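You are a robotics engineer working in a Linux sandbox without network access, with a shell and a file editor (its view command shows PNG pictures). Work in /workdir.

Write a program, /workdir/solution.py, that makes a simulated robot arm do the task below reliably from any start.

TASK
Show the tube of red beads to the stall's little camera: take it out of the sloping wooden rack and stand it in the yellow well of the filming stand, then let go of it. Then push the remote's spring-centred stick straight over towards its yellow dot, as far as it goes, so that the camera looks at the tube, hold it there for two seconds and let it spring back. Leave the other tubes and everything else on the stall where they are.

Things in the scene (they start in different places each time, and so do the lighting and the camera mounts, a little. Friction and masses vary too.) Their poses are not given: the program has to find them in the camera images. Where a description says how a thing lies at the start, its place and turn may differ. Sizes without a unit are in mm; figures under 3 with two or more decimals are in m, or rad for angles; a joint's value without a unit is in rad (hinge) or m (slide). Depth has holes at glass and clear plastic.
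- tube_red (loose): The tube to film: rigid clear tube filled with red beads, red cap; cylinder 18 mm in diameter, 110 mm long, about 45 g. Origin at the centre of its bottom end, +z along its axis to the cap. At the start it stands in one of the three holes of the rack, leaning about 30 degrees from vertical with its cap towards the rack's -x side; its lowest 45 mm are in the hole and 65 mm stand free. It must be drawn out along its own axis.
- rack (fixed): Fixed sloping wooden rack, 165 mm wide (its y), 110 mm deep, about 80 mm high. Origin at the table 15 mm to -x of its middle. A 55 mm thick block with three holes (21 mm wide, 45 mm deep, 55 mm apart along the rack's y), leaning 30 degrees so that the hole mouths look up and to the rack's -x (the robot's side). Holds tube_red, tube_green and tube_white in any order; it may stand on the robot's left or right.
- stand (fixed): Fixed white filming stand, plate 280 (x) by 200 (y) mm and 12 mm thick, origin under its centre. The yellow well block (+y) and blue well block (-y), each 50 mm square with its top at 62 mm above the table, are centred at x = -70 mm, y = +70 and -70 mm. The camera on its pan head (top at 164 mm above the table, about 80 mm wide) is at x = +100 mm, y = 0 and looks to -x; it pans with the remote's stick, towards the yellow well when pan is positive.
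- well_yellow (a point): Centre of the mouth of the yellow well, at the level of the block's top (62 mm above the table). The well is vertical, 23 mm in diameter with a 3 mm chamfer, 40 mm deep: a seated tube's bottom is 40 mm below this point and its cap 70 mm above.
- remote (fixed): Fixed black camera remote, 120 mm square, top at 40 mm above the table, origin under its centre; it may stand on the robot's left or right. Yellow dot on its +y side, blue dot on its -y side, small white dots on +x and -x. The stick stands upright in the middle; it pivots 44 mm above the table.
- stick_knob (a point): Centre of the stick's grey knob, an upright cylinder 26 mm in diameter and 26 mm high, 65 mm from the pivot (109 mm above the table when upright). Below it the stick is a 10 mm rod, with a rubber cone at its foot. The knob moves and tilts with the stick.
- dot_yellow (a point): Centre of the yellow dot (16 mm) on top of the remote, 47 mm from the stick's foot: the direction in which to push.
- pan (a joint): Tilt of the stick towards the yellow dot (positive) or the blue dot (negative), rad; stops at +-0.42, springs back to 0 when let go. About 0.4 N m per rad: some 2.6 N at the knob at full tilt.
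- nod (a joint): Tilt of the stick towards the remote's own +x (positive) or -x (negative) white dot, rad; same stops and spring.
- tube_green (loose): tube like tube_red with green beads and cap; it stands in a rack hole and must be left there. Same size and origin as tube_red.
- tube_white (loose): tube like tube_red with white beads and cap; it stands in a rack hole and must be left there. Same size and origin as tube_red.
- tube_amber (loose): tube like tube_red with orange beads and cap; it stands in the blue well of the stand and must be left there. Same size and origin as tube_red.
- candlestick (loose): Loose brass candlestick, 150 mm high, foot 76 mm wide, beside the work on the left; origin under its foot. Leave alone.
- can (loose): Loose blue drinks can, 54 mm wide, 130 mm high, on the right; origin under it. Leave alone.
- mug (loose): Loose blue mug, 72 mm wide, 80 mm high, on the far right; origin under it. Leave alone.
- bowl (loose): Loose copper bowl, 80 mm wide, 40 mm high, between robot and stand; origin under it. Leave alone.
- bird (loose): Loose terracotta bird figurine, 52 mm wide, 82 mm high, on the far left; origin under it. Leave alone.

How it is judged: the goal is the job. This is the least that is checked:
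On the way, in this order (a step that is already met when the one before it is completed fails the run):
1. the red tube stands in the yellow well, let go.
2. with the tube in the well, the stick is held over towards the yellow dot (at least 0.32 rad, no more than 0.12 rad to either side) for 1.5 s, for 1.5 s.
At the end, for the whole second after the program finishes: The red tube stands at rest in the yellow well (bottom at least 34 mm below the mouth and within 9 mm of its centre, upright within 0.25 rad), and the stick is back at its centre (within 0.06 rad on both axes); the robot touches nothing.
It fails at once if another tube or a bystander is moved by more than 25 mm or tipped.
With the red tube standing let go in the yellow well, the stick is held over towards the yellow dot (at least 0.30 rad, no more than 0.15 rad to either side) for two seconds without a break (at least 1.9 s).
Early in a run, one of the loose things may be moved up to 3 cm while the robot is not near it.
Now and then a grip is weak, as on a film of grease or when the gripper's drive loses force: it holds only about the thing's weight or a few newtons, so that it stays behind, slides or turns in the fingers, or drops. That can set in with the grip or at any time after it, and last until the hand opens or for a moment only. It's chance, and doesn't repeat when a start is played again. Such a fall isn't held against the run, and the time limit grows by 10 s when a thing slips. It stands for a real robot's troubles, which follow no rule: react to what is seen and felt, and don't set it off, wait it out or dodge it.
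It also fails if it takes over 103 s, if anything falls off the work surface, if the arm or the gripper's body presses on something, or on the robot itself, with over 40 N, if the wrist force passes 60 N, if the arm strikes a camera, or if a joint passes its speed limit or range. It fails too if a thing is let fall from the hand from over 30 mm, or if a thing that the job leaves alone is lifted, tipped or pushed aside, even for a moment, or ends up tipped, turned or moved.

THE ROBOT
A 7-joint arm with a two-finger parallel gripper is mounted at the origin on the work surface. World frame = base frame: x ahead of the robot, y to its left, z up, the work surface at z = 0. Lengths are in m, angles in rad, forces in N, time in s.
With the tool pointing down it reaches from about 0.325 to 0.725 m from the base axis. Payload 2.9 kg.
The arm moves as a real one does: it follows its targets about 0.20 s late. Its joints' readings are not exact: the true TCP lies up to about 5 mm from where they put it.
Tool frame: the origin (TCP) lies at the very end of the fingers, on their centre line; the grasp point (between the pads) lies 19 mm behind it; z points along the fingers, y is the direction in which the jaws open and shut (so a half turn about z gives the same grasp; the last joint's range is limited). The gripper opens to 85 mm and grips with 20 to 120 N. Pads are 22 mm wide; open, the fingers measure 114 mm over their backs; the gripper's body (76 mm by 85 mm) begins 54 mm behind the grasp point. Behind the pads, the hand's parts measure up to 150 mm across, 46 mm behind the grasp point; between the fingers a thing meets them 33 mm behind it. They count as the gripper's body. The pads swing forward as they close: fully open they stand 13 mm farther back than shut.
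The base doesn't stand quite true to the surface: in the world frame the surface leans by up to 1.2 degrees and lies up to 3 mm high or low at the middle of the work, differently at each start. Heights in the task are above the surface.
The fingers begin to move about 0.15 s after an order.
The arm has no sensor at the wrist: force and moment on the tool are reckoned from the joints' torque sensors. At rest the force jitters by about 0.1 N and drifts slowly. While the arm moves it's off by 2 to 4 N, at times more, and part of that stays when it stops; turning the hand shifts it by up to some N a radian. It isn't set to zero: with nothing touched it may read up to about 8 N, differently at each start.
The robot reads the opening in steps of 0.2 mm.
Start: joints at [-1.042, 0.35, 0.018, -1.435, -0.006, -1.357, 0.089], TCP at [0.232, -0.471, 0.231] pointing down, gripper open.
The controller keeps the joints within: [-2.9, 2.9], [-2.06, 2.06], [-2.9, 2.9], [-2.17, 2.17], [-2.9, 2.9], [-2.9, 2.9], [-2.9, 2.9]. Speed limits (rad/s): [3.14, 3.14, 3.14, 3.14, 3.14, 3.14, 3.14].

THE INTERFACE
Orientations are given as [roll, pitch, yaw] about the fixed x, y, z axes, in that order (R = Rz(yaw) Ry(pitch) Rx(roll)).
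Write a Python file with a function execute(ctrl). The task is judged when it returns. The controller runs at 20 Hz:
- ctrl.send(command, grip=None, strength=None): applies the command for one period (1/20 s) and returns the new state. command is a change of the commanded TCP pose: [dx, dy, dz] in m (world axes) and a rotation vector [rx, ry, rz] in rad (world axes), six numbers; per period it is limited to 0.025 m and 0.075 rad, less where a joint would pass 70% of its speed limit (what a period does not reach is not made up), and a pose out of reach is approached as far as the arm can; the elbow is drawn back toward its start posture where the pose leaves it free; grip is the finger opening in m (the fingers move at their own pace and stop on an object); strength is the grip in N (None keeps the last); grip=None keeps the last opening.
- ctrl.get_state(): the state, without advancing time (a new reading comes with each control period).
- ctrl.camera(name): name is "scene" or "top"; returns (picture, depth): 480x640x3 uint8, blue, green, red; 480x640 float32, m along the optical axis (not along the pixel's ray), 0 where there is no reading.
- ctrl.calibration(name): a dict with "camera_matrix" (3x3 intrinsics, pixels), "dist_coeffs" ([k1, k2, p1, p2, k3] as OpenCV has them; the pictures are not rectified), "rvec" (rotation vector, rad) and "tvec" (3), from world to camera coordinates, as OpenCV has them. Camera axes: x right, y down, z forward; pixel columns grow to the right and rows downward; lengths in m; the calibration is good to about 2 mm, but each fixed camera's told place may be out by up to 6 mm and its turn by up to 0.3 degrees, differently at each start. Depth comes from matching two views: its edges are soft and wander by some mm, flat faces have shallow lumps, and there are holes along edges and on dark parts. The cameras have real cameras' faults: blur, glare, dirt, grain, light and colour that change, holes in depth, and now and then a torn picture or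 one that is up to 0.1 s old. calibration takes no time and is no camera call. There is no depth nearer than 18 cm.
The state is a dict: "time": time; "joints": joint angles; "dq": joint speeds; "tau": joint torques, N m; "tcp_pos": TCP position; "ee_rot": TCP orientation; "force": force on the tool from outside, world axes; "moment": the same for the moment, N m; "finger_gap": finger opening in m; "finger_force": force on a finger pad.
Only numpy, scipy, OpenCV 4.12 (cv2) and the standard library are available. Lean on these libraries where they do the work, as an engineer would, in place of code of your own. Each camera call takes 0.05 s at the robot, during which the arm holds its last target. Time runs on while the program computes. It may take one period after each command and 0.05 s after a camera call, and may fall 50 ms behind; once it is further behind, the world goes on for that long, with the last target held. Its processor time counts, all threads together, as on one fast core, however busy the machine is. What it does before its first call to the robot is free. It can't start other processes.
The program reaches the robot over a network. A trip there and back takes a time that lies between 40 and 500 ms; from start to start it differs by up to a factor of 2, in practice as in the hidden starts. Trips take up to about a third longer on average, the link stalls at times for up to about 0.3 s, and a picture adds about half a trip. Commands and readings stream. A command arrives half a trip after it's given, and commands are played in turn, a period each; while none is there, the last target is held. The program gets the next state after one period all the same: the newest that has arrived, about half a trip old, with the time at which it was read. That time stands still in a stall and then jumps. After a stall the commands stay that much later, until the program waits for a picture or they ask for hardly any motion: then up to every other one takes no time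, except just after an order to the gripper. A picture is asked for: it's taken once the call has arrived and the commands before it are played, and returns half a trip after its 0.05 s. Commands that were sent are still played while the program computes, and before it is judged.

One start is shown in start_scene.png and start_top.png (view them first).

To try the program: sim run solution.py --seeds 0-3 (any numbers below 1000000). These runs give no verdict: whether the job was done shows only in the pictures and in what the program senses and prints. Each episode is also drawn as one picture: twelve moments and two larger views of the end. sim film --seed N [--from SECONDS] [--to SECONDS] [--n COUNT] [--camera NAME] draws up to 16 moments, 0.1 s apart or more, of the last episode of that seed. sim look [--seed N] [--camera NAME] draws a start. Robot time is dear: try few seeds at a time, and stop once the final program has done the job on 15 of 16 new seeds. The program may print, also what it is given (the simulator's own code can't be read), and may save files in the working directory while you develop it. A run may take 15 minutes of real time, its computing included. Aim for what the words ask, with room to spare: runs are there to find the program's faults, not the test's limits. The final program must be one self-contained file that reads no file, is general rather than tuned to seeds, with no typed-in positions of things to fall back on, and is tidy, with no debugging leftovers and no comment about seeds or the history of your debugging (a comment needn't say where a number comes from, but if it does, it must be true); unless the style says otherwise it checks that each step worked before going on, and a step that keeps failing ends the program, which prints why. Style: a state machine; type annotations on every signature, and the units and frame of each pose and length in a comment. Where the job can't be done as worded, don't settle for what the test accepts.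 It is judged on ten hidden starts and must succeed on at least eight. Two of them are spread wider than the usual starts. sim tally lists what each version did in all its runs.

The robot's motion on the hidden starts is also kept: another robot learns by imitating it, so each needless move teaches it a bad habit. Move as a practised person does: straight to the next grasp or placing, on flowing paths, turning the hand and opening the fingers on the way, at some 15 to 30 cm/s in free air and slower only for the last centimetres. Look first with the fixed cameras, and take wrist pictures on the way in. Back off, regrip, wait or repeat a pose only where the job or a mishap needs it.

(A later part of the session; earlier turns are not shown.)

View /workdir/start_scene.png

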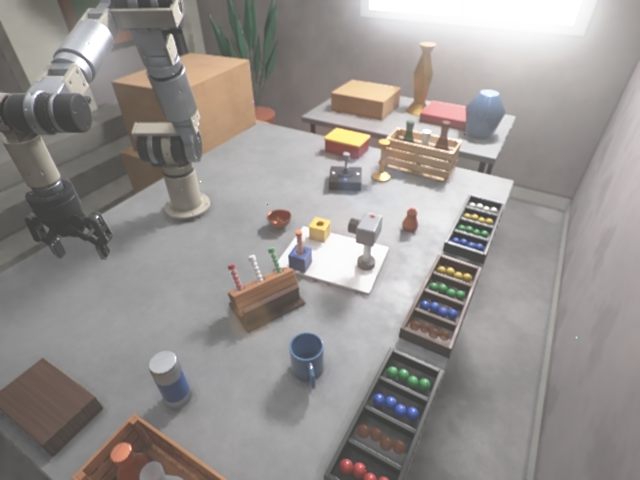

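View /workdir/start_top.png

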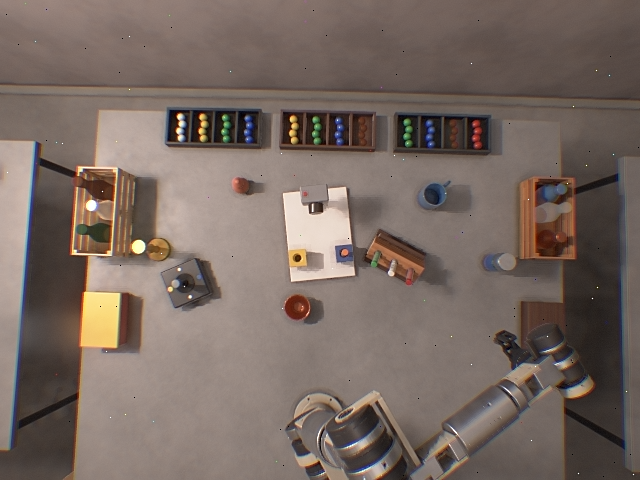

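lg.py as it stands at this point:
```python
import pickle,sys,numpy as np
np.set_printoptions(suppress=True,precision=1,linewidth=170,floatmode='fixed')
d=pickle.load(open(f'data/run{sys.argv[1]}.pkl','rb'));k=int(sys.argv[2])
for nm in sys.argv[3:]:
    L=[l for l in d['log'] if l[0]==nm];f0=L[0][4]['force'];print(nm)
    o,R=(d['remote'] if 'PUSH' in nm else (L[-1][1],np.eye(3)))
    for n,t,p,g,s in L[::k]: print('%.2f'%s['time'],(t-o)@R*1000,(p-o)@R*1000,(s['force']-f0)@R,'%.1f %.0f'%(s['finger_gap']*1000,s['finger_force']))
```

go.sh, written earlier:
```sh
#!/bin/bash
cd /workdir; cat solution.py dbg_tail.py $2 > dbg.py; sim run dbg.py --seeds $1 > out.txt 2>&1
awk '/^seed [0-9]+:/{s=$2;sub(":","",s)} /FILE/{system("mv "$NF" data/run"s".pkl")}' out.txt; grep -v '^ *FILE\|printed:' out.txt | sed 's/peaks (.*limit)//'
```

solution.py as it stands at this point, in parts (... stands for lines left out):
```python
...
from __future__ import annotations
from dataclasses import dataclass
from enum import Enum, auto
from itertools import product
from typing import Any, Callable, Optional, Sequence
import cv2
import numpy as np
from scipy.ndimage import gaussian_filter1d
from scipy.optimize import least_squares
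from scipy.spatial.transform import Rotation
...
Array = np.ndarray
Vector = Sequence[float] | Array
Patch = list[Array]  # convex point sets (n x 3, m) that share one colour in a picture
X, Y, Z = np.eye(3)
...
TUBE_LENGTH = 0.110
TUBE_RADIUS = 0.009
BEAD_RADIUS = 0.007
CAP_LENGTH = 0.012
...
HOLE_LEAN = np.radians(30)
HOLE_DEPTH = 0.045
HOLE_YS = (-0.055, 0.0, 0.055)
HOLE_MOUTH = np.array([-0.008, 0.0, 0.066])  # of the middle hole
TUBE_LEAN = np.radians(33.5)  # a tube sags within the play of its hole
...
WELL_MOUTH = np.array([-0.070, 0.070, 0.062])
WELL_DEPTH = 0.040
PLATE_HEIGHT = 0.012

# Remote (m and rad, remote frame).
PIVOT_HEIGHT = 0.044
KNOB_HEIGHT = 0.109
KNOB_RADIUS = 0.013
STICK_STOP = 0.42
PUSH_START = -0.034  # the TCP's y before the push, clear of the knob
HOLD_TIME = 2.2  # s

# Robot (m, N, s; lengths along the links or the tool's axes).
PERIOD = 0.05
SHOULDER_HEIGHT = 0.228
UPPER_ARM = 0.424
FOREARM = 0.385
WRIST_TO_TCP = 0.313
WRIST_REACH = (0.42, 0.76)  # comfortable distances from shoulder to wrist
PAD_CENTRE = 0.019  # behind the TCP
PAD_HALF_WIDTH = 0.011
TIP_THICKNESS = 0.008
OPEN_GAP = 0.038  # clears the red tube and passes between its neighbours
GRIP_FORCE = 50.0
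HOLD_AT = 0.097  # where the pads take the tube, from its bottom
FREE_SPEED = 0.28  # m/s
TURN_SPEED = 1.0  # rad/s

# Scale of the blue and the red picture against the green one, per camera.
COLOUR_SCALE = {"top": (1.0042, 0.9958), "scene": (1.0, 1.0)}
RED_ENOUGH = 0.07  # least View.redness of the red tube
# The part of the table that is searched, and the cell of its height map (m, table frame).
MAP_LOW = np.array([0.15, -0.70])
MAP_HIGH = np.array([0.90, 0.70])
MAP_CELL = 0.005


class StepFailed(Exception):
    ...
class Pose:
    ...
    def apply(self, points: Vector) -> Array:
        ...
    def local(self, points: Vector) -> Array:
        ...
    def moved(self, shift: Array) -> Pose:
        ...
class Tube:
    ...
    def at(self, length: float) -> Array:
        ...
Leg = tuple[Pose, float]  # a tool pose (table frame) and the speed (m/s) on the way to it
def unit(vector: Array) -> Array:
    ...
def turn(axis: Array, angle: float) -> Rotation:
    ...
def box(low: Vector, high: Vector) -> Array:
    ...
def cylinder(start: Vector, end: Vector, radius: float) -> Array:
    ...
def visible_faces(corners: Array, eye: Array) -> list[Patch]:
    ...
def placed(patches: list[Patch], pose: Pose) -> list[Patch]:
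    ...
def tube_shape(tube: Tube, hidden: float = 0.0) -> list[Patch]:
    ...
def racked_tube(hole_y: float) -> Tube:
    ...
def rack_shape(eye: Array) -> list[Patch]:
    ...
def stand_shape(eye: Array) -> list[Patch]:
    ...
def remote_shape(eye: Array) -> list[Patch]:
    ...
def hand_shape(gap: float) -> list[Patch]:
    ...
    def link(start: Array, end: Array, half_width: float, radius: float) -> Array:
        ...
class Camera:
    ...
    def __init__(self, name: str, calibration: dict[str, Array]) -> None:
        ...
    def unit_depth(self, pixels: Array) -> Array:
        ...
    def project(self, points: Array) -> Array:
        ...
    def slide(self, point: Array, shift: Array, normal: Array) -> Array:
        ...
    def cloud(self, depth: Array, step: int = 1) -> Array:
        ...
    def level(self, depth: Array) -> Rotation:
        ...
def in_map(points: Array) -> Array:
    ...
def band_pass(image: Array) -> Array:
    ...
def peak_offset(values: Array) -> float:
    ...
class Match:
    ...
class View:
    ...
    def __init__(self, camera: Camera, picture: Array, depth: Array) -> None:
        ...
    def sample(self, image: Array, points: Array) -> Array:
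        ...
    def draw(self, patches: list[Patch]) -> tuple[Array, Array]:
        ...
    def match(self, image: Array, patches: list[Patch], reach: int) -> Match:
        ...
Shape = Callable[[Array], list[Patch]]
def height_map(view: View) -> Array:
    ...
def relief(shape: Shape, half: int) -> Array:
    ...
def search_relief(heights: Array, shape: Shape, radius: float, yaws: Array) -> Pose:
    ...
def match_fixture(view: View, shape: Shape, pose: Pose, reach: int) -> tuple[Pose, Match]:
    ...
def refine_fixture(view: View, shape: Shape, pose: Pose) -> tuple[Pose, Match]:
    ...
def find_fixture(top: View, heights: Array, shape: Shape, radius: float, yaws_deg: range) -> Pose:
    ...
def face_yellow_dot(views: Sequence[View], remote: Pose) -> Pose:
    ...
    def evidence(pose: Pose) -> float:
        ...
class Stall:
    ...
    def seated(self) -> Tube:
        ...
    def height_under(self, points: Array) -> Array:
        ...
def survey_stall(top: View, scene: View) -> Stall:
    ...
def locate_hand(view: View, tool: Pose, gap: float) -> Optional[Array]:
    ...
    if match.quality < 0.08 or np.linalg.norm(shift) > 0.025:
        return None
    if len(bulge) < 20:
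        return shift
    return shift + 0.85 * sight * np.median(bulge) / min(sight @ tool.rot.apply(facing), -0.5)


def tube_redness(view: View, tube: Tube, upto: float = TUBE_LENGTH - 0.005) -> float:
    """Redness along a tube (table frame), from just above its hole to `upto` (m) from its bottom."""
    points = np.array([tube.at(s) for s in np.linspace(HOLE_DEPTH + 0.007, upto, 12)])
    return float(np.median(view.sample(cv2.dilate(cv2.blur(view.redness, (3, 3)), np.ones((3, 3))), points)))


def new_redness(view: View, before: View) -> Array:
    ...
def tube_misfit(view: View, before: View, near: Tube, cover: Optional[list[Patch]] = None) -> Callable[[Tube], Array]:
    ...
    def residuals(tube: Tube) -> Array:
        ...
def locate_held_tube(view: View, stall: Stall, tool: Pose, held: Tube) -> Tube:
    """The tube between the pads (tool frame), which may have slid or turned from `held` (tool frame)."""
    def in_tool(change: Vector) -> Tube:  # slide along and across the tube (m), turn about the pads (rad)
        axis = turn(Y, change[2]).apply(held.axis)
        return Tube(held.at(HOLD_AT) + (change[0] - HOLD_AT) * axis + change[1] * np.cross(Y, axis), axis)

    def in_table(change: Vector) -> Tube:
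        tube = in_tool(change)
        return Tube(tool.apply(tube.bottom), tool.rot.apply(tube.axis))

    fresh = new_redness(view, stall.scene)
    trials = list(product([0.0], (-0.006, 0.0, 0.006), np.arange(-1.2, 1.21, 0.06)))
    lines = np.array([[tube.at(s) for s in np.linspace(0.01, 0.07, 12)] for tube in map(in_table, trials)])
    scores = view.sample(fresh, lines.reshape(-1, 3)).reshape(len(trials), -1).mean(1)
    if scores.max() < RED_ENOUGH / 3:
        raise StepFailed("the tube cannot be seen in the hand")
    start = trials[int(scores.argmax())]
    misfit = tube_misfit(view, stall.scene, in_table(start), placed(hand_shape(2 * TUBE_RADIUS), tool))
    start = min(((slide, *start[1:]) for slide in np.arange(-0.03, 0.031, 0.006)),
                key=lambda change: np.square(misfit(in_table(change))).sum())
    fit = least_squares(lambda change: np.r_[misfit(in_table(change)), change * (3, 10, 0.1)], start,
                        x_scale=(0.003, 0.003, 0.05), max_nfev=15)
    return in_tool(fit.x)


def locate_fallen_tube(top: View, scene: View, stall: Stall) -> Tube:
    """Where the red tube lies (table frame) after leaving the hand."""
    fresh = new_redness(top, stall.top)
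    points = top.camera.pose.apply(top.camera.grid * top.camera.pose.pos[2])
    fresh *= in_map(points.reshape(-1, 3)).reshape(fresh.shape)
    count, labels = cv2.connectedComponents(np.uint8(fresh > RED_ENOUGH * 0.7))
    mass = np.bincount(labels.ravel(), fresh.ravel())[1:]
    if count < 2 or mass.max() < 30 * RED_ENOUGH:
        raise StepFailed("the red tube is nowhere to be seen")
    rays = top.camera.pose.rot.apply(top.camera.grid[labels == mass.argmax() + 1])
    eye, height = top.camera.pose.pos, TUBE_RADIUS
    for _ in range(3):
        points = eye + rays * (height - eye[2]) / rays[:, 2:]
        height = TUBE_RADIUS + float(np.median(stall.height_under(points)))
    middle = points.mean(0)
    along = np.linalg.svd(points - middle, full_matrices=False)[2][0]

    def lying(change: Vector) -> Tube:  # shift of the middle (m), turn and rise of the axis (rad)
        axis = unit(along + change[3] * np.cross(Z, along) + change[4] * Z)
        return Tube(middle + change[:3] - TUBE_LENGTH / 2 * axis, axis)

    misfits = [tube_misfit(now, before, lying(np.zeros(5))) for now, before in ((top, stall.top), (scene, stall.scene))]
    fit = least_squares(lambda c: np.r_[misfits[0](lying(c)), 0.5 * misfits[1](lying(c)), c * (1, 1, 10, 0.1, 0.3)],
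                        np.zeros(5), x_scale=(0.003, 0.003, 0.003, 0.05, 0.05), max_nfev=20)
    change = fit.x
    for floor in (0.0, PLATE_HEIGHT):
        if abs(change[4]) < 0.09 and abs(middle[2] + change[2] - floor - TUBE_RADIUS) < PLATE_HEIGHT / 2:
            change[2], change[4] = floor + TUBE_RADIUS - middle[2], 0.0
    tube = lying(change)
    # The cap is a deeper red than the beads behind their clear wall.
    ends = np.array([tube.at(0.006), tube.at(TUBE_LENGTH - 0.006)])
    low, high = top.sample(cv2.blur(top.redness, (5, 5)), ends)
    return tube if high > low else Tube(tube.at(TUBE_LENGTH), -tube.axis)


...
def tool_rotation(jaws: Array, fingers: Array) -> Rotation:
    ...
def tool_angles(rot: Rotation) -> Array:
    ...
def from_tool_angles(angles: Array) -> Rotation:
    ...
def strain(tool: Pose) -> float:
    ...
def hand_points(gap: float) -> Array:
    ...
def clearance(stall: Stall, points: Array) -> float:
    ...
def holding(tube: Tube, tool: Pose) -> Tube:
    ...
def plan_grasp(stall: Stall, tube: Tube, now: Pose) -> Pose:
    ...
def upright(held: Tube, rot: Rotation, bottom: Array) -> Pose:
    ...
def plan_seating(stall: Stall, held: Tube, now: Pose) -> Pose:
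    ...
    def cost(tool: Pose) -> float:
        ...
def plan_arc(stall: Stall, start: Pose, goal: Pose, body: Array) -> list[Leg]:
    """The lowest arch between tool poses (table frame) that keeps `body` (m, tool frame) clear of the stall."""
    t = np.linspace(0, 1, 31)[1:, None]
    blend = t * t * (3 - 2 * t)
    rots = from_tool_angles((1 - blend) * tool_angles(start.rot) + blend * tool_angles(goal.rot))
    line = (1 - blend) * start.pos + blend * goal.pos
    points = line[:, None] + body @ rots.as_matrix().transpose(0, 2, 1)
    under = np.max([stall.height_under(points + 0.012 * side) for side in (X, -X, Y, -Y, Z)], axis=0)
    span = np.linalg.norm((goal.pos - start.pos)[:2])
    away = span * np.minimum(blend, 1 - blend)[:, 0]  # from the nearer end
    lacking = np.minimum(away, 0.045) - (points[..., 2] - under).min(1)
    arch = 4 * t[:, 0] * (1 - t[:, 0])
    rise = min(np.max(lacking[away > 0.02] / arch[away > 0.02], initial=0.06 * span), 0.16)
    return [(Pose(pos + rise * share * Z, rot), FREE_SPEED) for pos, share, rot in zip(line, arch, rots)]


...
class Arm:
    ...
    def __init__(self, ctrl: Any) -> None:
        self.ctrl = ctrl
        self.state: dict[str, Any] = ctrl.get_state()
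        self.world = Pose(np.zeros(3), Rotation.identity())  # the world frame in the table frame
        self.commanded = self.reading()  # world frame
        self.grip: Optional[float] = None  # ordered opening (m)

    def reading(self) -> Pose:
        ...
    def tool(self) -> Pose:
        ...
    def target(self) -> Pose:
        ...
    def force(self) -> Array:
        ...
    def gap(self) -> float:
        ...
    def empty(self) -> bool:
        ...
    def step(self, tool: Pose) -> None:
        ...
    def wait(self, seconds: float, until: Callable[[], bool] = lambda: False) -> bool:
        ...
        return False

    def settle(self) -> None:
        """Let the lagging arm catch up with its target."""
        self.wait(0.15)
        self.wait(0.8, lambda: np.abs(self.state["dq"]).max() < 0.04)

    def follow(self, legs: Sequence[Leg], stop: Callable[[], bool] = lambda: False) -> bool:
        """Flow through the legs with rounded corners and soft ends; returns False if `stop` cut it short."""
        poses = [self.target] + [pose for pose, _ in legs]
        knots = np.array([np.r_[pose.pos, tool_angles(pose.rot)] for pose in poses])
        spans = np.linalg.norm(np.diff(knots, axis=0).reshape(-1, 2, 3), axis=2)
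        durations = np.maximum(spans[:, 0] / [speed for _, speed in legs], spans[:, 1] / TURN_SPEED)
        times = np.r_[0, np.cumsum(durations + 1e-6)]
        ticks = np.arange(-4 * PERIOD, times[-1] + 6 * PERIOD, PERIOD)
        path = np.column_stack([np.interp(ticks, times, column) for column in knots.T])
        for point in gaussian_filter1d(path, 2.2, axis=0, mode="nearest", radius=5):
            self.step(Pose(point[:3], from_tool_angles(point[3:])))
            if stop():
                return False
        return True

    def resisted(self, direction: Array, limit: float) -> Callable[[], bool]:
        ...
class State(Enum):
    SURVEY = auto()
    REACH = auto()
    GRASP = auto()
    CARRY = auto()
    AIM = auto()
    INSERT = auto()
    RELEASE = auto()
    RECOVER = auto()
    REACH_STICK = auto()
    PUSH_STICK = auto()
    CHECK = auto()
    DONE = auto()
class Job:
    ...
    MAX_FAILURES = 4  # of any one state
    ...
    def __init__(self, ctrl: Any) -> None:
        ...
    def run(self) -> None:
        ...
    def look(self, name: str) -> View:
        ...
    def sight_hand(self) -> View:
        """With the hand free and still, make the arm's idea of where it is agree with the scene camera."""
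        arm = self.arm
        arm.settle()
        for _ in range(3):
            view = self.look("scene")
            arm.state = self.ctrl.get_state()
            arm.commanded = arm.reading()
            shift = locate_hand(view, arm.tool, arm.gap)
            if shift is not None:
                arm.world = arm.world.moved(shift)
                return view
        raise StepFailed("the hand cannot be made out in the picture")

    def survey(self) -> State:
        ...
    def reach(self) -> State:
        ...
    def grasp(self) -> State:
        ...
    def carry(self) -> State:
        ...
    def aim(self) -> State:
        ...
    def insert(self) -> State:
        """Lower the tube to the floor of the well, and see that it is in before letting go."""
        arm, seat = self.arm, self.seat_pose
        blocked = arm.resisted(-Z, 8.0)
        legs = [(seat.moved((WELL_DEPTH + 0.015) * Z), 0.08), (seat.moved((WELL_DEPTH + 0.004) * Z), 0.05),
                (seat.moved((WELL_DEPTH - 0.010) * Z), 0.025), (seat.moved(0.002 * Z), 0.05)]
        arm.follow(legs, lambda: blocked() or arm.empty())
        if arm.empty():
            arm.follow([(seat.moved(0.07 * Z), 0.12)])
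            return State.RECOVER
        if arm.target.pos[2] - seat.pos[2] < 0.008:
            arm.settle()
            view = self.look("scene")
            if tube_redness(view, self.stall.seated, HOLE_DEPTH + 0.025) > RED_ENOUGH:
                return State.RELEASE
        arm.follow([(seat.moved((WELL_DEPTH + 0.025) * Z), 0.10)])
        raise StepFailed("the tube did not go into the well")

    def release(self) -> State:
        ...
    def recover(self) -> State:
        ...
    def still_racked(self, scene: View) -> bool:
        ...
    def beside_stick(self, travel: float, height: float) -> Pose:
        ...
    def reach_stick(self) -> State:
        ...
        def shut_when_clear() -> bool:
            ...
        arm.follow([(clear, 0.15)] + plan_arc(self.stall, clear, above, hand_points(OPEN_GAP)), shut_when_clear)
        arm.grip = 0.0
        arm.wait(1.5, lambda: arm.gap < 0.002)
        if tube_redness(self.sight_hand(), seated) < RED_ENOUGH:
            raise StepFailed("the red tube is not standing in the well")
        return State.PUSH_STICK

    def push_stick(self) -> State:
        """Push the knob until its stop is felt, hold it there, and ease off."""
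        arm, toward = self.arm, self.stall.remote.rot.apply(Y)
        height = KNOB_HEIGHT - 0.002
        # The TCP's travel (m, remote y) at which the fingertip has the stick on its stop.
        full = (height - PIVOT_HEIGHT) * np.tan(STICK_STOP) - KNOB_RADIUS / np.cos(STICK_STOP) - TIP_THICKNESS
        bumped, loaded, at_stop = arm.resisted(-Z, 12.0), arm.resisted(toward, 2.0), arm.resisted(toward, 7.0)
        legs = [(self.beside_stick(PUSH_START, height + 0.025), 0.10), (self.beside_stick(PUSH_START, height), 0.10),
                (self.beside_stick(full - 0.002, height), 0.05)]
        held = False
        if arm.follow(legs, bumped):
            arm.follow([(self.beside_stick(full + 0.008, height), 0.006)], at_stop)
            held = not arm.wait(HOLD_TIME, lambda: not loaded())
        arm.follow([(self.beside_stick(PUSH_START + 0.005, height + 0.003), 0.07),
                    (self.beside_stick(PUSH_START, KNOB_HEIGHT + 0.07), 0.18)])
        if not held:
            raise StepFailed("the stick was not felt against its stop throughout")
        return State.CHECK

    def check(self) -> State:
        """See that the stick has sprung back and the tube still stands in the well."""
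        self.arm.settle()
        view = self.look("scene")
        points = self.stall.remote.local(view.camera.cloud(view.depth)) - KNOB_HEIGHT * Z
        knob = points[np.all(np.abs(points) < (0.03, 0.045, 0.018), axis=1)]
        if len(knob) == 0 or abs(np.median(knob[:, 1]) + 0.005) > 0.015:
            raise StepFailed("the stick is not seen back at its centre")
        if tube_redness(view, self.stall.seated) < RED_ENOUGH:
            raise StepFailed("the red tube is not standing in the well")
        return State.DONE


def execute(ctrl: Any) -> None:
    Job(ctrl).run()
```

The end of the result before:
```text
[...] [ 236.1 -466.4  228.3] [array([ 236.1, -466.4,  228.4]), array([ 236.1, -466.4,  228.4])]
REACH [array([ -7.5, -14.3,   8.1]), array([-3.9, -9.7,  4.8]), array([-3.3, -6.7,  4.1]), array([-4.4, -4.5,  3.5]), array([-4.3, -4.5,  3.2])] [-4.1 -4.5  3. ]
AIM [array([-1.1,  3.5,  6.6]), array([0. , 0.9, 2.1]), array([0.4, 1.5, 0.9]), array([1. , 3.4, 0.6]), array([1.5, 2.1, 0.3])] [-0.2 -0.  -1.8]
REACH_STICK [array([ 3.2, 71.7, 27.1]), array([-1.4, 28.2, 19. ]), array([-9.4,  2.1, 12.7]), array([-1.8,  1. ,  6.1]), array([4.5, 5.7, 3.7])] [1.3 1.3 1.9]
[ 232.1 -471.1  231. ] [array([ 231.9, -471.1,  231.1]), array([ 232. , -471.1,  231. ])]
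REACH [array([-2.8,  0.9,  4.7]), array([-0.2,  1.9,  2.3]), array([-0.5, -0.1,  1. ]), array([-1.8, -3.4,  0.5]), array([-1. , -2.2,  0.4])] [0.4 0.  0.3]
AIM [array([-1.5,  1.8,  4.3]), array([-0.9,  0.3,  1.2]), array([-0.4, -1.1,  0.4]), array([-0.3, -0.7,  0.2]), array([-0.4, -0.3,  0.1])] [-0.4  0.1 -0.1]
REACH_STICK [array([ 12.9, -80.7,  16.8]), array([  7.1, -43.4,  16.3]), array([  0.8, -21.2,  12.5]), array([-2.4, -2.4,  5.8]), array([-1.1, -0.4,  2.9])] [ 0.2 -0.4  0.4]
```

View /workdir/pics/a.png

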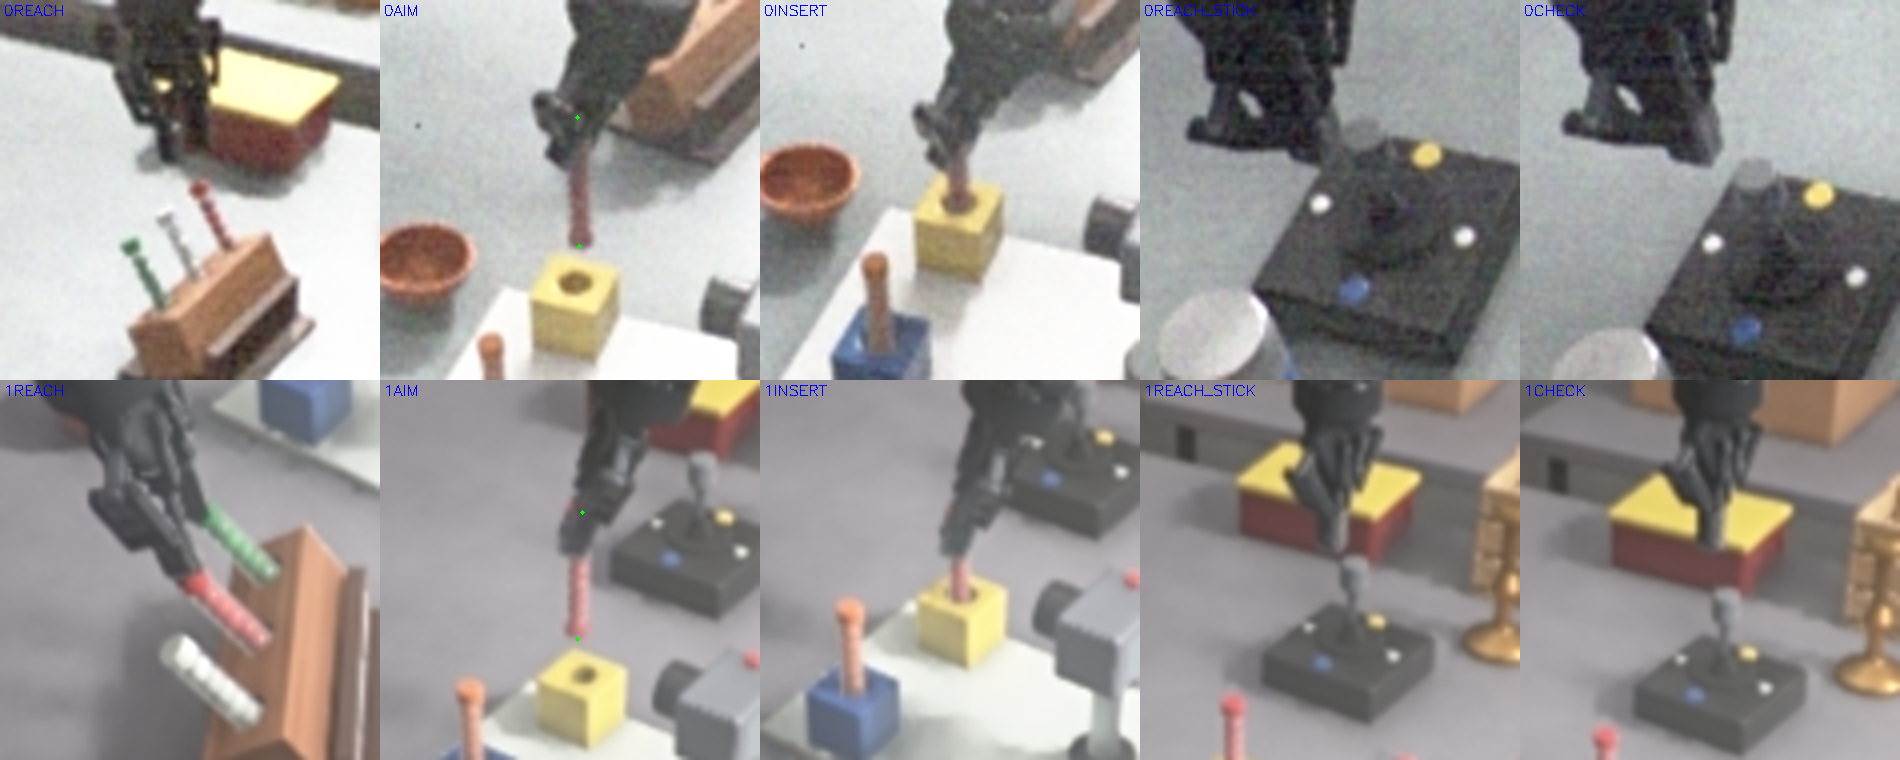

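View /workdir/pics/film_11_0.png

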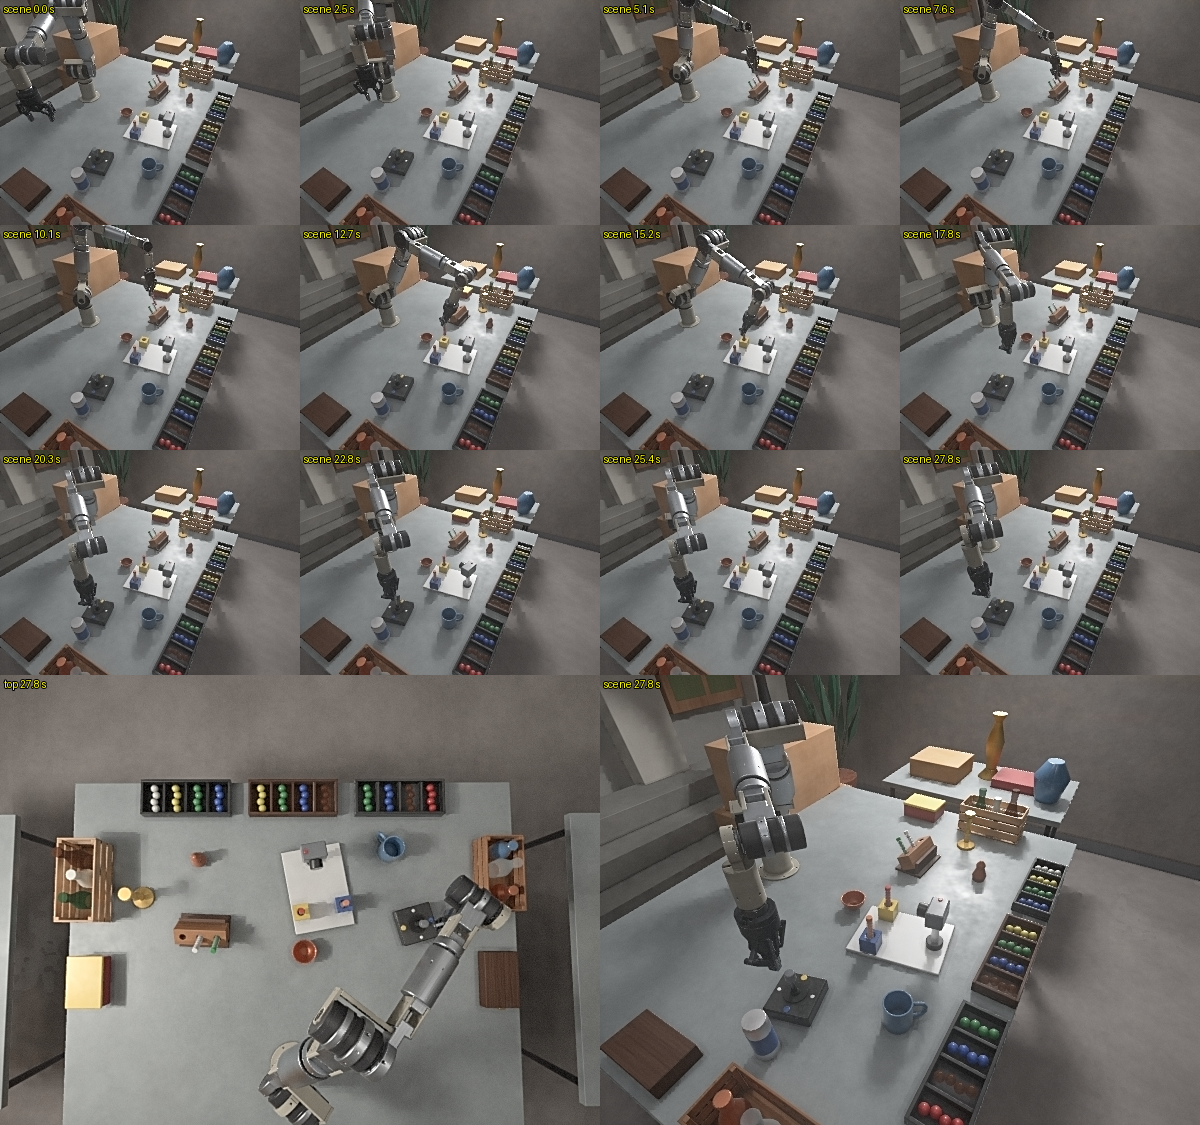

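```bash
cd /workdir; cat > ed.py <<'E'
class F:
    def __enter__(s): s.t=open('solution.py').read();return s
    def __exit__(s,e,*a):
        if e is None: open('solution.py','w').write(s.t)
    def r(s,a,b): assert s.t.count(a)==1,(s.t.count(a),a);s.t=s.t.replace(a,b)
    def between(s,a,b,c): i=s.t.index(a);j=s.t.index(b,i);s.t=s.t[:i]+c+s.t[j:]
E
python3 - <<'E'
from ed import F
with F() as f:
    f.between("    fit = least_squares(lambda change: np.r_[misfit","\n\ndef locate_fallen",'''    fit = least_squares(lambda extra: np.r_[misfit(in_table(start + extra)), (start + extra) * (3, 10, 0.1)],
                        np.zeros(3), x_scale=(0.003, 0.003, 0.05), max_nfev=15)
    return in_tool(start + fit.x)
''')
    f.r("    return [(Pose(pos + rise * share * Z, rot), FREE_SPEED) for pos, share, rot in zip(line, arch, rots)]",'''    path = line + rise * arch[:, None] * Z
    speeds = np.minimum(np.sqrt(0.04 ** 2 + 2 * BRAKING * np.linalg.norm(path - goal.pos, axis=1)), FREE_SPEED)
    return [(Pose(pos, rot), speed) for pos, rot, speed in zip(path, rots, speeds)]''')
    f.r("TURN_SPEED = 1.0  # rad/s\n","TURN_SPEED = 1.0  # rad/s\nBRAKING = 0.45  # m/s^2\n")
    f.r("        self.grip: Optional[float] = None  # ordered opening (m)\n","        self.grip: Optional[float] = None  # ordered opening (m)\n        self.rests = 0  # readings averaged into `commanded`\n")
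    f.r("    def follow(",'''    def resync(self) -> None:
        """Commands are relative, so learn where they have led from the readings of the free arm at rest."""
        self.state = self.ctrl.get_state()
        self.rests += 1
        error = self.reading().pos - self.commanded.pos
        twist = (self.reading().rot * self.commanded.rot.inv()).as_rotvec()
        weight = 1.0 if np.linalg.norm(error) > 0.005 else 1 / self.rests
        self.commanded = Pose(self.commanded.pos + weight * error, turn(twist, weight) * self.commanded.rot)

    def follow(''')
    f.r("""            arm.state = self.ctrl.get_state()
            arm.commanded = arm.reading()
""","            arm.resync()\n")
    f.between("def tube_redness(","    return float(np.median(view.sample(cv2.dil",'''def tube_redness(view: View, tube: Tube, stretch: tuple[float, float] = (0.052, 0.105)) -> float:
    """Redness along a stretch (m from its bottom) of a tube (table frame)."""
    points = np.array([tube.at(s) for s in np.linspace(*stretch, 12)])
''')
    f.r("RED_ENOUGH = 0.07","RED_ENOUGH = 0.06")
    f.between("        arm.follow(legs, lambda: blocked() or arm.empty())","        arm.follow([(seat.moved((WELL_DEPTH + 0.025)",'''        if arm.follow(legs, lambda: blocked() or arm.empty()):
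            arm.wait(0.8, lambda: blocked() or seated())
        if arm.empty():
            return State.RECOVER
        if seated() and tube_redness(self.look("scene"), self.stall.seated, (0.042, 0.062)) > RED_ENOUGH * 0.7:
            return State.RELEASE
''')
    f.r("        blocked = arm.resisted(-Z, 8.0)\n","""        blocked = arm.resisted(-Z, 8.0)

        def seated() -> bool:
            return arm.tool.pos[2] - seat.pos[2] < 0.010

""")
    f.between("    def push_stick(","    def check(",'''    def push_stick(self) -> State:
        """Come down behind the knob, hold the stick over, and ease off."""
        arm = self.arm
        legs = [(self.beside_stick(PUSH_START, PUSH_HEIGHT + 0.025), 0.10),
                (self.beside_stick(PUSH_START, PUSH_HEIGHT), 0.08)]
        held = arm.follow(legs, arm.resisted(-Z, 10.0)) and self.hold_stick_over()
        arm.follow([(self.beside_stick(PUSH_START + 0.004, PUSH_HEIGHT + 0.002), 0.08),
                    (self.beside_stick(PUSH_START, KNOB_HEIGHT + 0.07), 0.18)])
        if not held:
            raise StepFailed("the stick was not felt straight against its stop for long enough")
        return State.CHECK

    def hold_stick_over(self) -> bool:
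        """Push until the stop is felt and stay there; the arm is soft, so steer against its sideways yield."""
        arm, remote = self.arm, self.stall.remote
        # The TCP's y (m, remote frame) at which the fingertip has the stick on its stop.
        full = (PUSH_HEIGHT - PIVOT_HEIGHT) * np.tan(STICK_STOP) - KNOB_RADIUS / np.cos(STICK_STOP) - TIP_THICKNESS
        pressing = arm.resisted(remote.rot.apply(Y), 15.0)
        goal, rot = remote.local(arm.target.pos), arm.target.rot  # m, remote frame
        speed = held = 0.0  # m/s, s
        for _ in range(round(10.0 / PERIOD)):
            aside, travel, height = remote.local(arm.tool.pos)
            firm = arm.state["finger_force"] > STOP_FORCE - (0.5 if held else 0) or pressing()
            if firm and travel < full - 0.012 and pressing() or travel > full + 0.015:
                return False
            held = held + PERIOD if firm and travel > full - 0.008 and abs(aside) < 0.005 else 0.0
            if held >= HOLD_TIME:
                return True
            speed += 0.4 * ((0.0 if firm else 0.04 if goal[1] < full + 0.002 else 0.008) - speed)
            goal += PERIOD * np.array([-0.9 * aside, speed, 0.5 * np.clip(PUSH_HEIGHT - height, -0.002, 0.002)])
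            arm.step(Pose(remote.apply(goal), rot))
        return False

''')
    f.r("HOLD_TIME = 2.2  # s\n","PUSH_HEIGHT = 0.107  # of the TCP\nSTOP_FORCE = 3.8  # N on the finger, well above the spring's own force\nHOLD_TIME = 2.0  # s\n")
E
sed -i "s/%.1f %.0f/%.1f %.2f/" lg.py; ./go.sh 0,3; python3 lg.py 0 4 PUSH_STICK;python3 lg.py 3 4 PUSH_STICK
```

```text
seed 0: ran (29.39 s, 0.53 s of it while the program computed)
  : {'wrist_N': 23.02, 'joint_speed': 0.31}
    [SURVEY 0.0] r0.00 r0.00 r0.02 r0.03 r0.25 r0.19 r0.25 r0.19 [REACH 1.2]   hand [-3.8  1.   1.8] ang [ -4.4 -13.8  -0.3] q0.21
    r0.19 r0.19 [GRASP 6.5] [CARRY 8.5] [AIM 11.8]   hand [3.1 2.6 0. ] ang [-4.1 20.1 -0. ] q0.43
      held d [ 2.8 -0.2 -2.3] turn 3.5
    [INSERT 13.3] r0.15 [RELEASE 15.9] [REACH_STICK 16.3]   hand [-0.5 -1.7 -2.7] ang [16.1 -0.1  0. ] q0.38
    r0.23 [PUSH_STICK 19.8] [CHECK 26.9] r0.18 Done: the red tube stands in the yellow well and has been shown to the camera.
seed 3: ran (24.65 s, 0.39 s of it while the program computed)
  : {'wrist_N': 18.87, 'joint_speed': 0.22}
    [SURVEY 0.0] r0.00 r0.00 r0.00 r0.00 r0.24 r0.27 r0.24 r0.27 [REACH 0.9]   hand [ 2.6  2.7 -1. ] ang [-15.5 -13.4  -0.3] q0.51
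    r0.26 r0.27 [GRASP 4.0] [CARRY 5.9] [AIM 9.5]   hand [-3.5 -0.3  2.2] ang [-15.5  20.1  -0.2] q0.09
      held d [-1.2  0.3 -4.5] turn 0.0
    [INSERT 10.3] r0.10 [RELEASE 12.8] [REACH_STICK 13.3]   hand [-0.9 -4.  -2.8] ang [-23.5  -0.1  -0.1] q0.20
    r0.20 [PUSH_STICK 16.4] [CHECK 22.4] r0.20 Done: the red tube stands in the yellow well and has been shown to the camera.
seed 0 drawn, picture: /workdir/pics/film_13_0.png
seed 3 drawn, picture: /workdir/pics/film_13_3.png
2 run
PUSH_STICK
19.88 [  0.0 -35.0 146.4] [  1.4 -34.2 146.6] [0.0 0.0 0.0] 0.0 0.00
20.09 [  0.0 -34.8 144.3] [ -0.3 -35.2 146.6] [0.4 0.5 0.4] 0.0 0.00
20.28 [  0.0 -34.2 132.0] [ -0.7 -35.7 146.6] [0.3 0.1 0.3] 0.0 0.00
20.48 [  0.0 -34.0 116.2] [  0.6 -37.0 144.0] [ 1.1 -0.7  0.6] 0.0 0.00
20.69 [  0.0 -34.0 107.9] [ -0.0 -35.2 129.6] [ 0.9 -0.5 -0.2] 0.0 0.00
20.87 [  0.0 -34.0 107.0] [ -0.6 -34.8 117.6] [-0.0 -0.5  0.7] 0.0 0.00
21.10 [  0.1 -28.6 106.8] [ -0.9 -34.6 108.9] [-0.4 -0.1  0.4] 0.0 0.00
21.29 [  0.3 -20.9 106.6] [ -1.0 -33.9 106.8] [-0.5  0.1  0.7] 0.0 0.00
21.48 [  0.5 -13.0 106.7] [ -1.8 -28.9 102.1] [-0.4  0.7 -0.2] 0.0 0.00
21.67 [  0.8  -5.0 106.9] [ -2.0 -23.5 104.7] [-0.2 -1.4 -2.3] -0.0 0.67
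21.87 [  1.1   3.0 107.1] [ -2.9 -16.8 106.2] [ 0.8 -2.7 -2.2] -0.0 1.42
22.07 [  1.8  10.4 107.1] [ -3.8 -10.1 107.3] [ 0.5 -5.1 -2.5] -0.0 2.32
22.15 [  2.5  13.2 107.1] [ -3.8  -7.4 107.6] [-0.1 -6.1 -3.0] -0.0 2.53
22.49 [  3.2  15.0 107.0] [ -5.1   2.4 108.8] [ 1.0 -8.0 -3.6] -0.0 3.30
22.66 [  4.2  16.6 106.8] [ -6.1   3.8 108.9] [ 1.2 -8.7 -3.6] -0.0 3.39
22.89 [  5.2  18.2 106.6] [ -5.9   4.9 109.1] [  1.5 -11.4  -4.5] -0.0 4.54
23.09 [  6.3  18.7 106.4] [ -5.6   5.4 109.1] [  1.2 -14.5  -5.5] -0.0 5.40
23.28 [  7.3  18.8 106.2] [ -5.1   5.9 109.1] [  0.7 -16.3  -6.4] -0.0 6.18
23.49 [  8.2  18.8 106.0] [ -4.5   6.2 109.0] [  0.6 -17.4  -6.5] -0.0 6.74
23.67 [  9.0  18.8 105.8] [ -4.0   6.4 109.1] [  0.1 -18.6  -7.0] -0.0 6.96
23.88 [  9.7  18.8 105.6] [ -3.6   6.6 109.0] [ -0.1 -19.5  -7.4] -0.0 7.22
24.06 [ 10.4  18.8 105.4] [ -3.4   6.7 109.0] [ -0.1 -20.2  -8.3] -0.0 7.41
24.06 [ 11.0  18.8 105.2] [ -3.4   6.7 109.0] [ -0.1 -20.2  -8.3] -0.0 7.41
24.48 [ 11.6  18.8 105.0] [ -2.8   7.0 109.0] [ -0.3 -21.8  -9.0] -0.0 7.81
24.65 [ 12.1  18.8 104.8] [ -1.9   7.1 109.6] [ -0.7 -19.6  -5.2] -0.0 7.72
24.89 [ 12.4  18.8 104.6] [ -1.4   7.1 109.7] [ -1.3 -19.8  -7.4] -0.0 7.46
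25.08 [ 12.6  18.8 104.4] [ -0.7   7.0 110.2] [ -1.5 -17.8  -4.0] -0.0 7.38
25.29 [ 12.7  18.8 104.2] [ -0.3   7.1 110.2] [ -1.7 -18.4  -5.4] -0.0 7.31
25.46 [ 12.8  18.7 104.1] [ -0.2   7.1 110.2] [ -1.8 -18.5  -6.0] -0.0 7.29
25.69 [ 12.0  15.6 104.4] [ -0.1   7.2 110.3] [ -1.8 -18.7  -5.9] -0.0 7.32
25.78 [  8.7   3.3 105.7] [ -0.1   7.2 110.2] [ -1.7 -18.7  -5.9] -0.0 7.33
26.08 [  4.7 -12.0 107.2] [  1.7   5.7 110.3] [ -2.0 -12.6  -2.1] -0.0 5.31
26.26 [  1.2 -25.5 113.6] [  1.2   4.5 110.4] [-1.9 -7.6 -0.5] -0.0 3.47
26.49 [  0.0 -31.5 139.2] [ -0.4  -6.7 111.8] [-2.0 -5.1  1.7] -0.0 2.36
26.69 [  0.0 -33.4 169.0] [  0.8 -17.4 111.6] [-3.0 -3.1 -0.1] -0.0 1.21
26.89 [  0.0 -34.0 178.7] [  3.3 -24.2 122.0] [-2.1 -1.3 -0.8] -0.0 0.00
PUSH_STICK
16.43 [  1.0 -38.1 146.0] [  1.0 -38.1 145.6] [0.0 0.0 0.0] 0.0 0.00
16.66 [  0.9 -37.5 144.0] [  0.0 -37.7 145.5] [-0.3 -0.1 -0.3] 0.0 0.00
16.85 [  0.3 -35.0 132.0] [ -0.2 -37.5 145.1] [-0.5 -0.3 -0.6] 0.0 0.00
17.06 [  0.0 -34.0 116.4] [  0.2 -34.9 141.1] [-0.8  0.5  0.1] 0.0 0.00
17.26 [ -0.0 -34.0 107.9] [ -0.0 -32.2 128.6] [-0.5  1.7 -0.1] 0.0 0.00
17.41 [ -0.0 -34.0 107.0] [ -0.6 -32.4 117.7] [-2.3  1.6  0.4] 0.0 0.00
17.66 [  0.1 -28.6 106.8] [ -0.8 -32.6 108.7] [-1.3  1.3 -0.4] 0.0 0.00
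17.84 [  0.3 -20.9 106.7] [ -1.2 -32.6 106.7] [-1.2  1.9 -0.1] 0.0 0.00
18.06 [  0.5 -13.0 106.7] [ -1.4 -27.9 105.5] [-1.3  0.7 -0.9] 0.0 0.00
18.25 [  0.7  -5.0 106.9] [ -0.3 -20.7 106.3] [-0.3 -2.3  1.9] -0.0 1.20
18.44 [  0.8   3.0 106.9] [  0.2 -12.8 106.8] [ 0.4 -4.4  2.4] -0.0 2.28
18.63 [  0.7  10.4 107.0] [  2.5  -7.2 106.6] [-0.6 -5.2  0.5] -0.0 2.84
18.86 [  0.2  13.2 107.0] [  2.6   0.5 105.9] [-1.3 -6.5 -0.8] -0.0 3.68
19.04 [ -0.3  14.8 107.1] [  2.7   4.7 105.3] [ -1.7 -10.1  -1.1] -0.0 4.94
19.26 [ -0.8  15.2 107.3] [  4.3   5.4 105.0] [ -2.8 -13.3  -0.6] -0.0 6.24
19.44 [ -1.6  15.2 107.5] [  4.8   5.7 105.0] [ -2.8 -14.8  -0.3] -0.0 6.89
19.63 [ -2.4  15.2 107.7] [  4.3   5.8 105.0] [ -2.5 -15.6  -0.6] -0.0 7.17
19.86 [ -3.2  15.2 107.9] [  3.6   6.1 105.0] [ -2.1 -16.2  -0.2] -0.0 7.62
20.02 [ -3.8  15.2 108.1] [  3.1   6.3 105.0] [ -2.1 -16.6   0.2] -0.0 7.98
20.26 [ -4.4  15.2 108.3] [  2.5   6.6 105.0] [ -2.0 -18.1   0.0] -0.0 8.42
20.47 [ -4.8  15.2 108.5] [  2.3   6.6 105.0] [ -2.2 -18.0  -0.7] -0.0 8.35
20.65 [ -5.2  15.2 108.7] [  2.1   6.6 105.0] [ -2.0 -18.1  -0.9] -0.0 8.36
20.86 [ -5.6  15.2 108.9] [  1.9   6.7 105.1] [ -2.0 -18.4  -1.2] -0.0 8.37
21.03 [ -5.7  15.0 109.0] [  1.8   6.7 105.1] [ -1.8 -18.3  -1.4] -0.0 8.37
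21.23 [ -5.0   9.5 109.0] [  1.7   6.7 105.1] [ -1.9 -18.5  -1.6] -0.0 8.38
21.45 [ -3.2  -4.6 109.0] [  1.8   6.4 105.1] [ -1.7 -16.9   0.8] -0.0 8.11
21.64 [ -1.3 -20.0 110.2] [  0.2   4.2 105.3] [-0.9 -7.8  1.4] -0.0 4.23
21.84 [ -0.1 -29.9 126.0] [ -0.7  -4.8 106.5] [-1.1 -3.4  4.0] -0.0 2.87
22.02 [ -0.0 -32.8 157.9] [ -3.1 -16.4 108.0] [-0.2 -1.0 -3.1] -0.0 1.01
22.24 [ -0.0 -33.9 176.9] [ -5.2 -23.1 127.9] [-1.2  0.8 -0.8] 0.0 0.00
```

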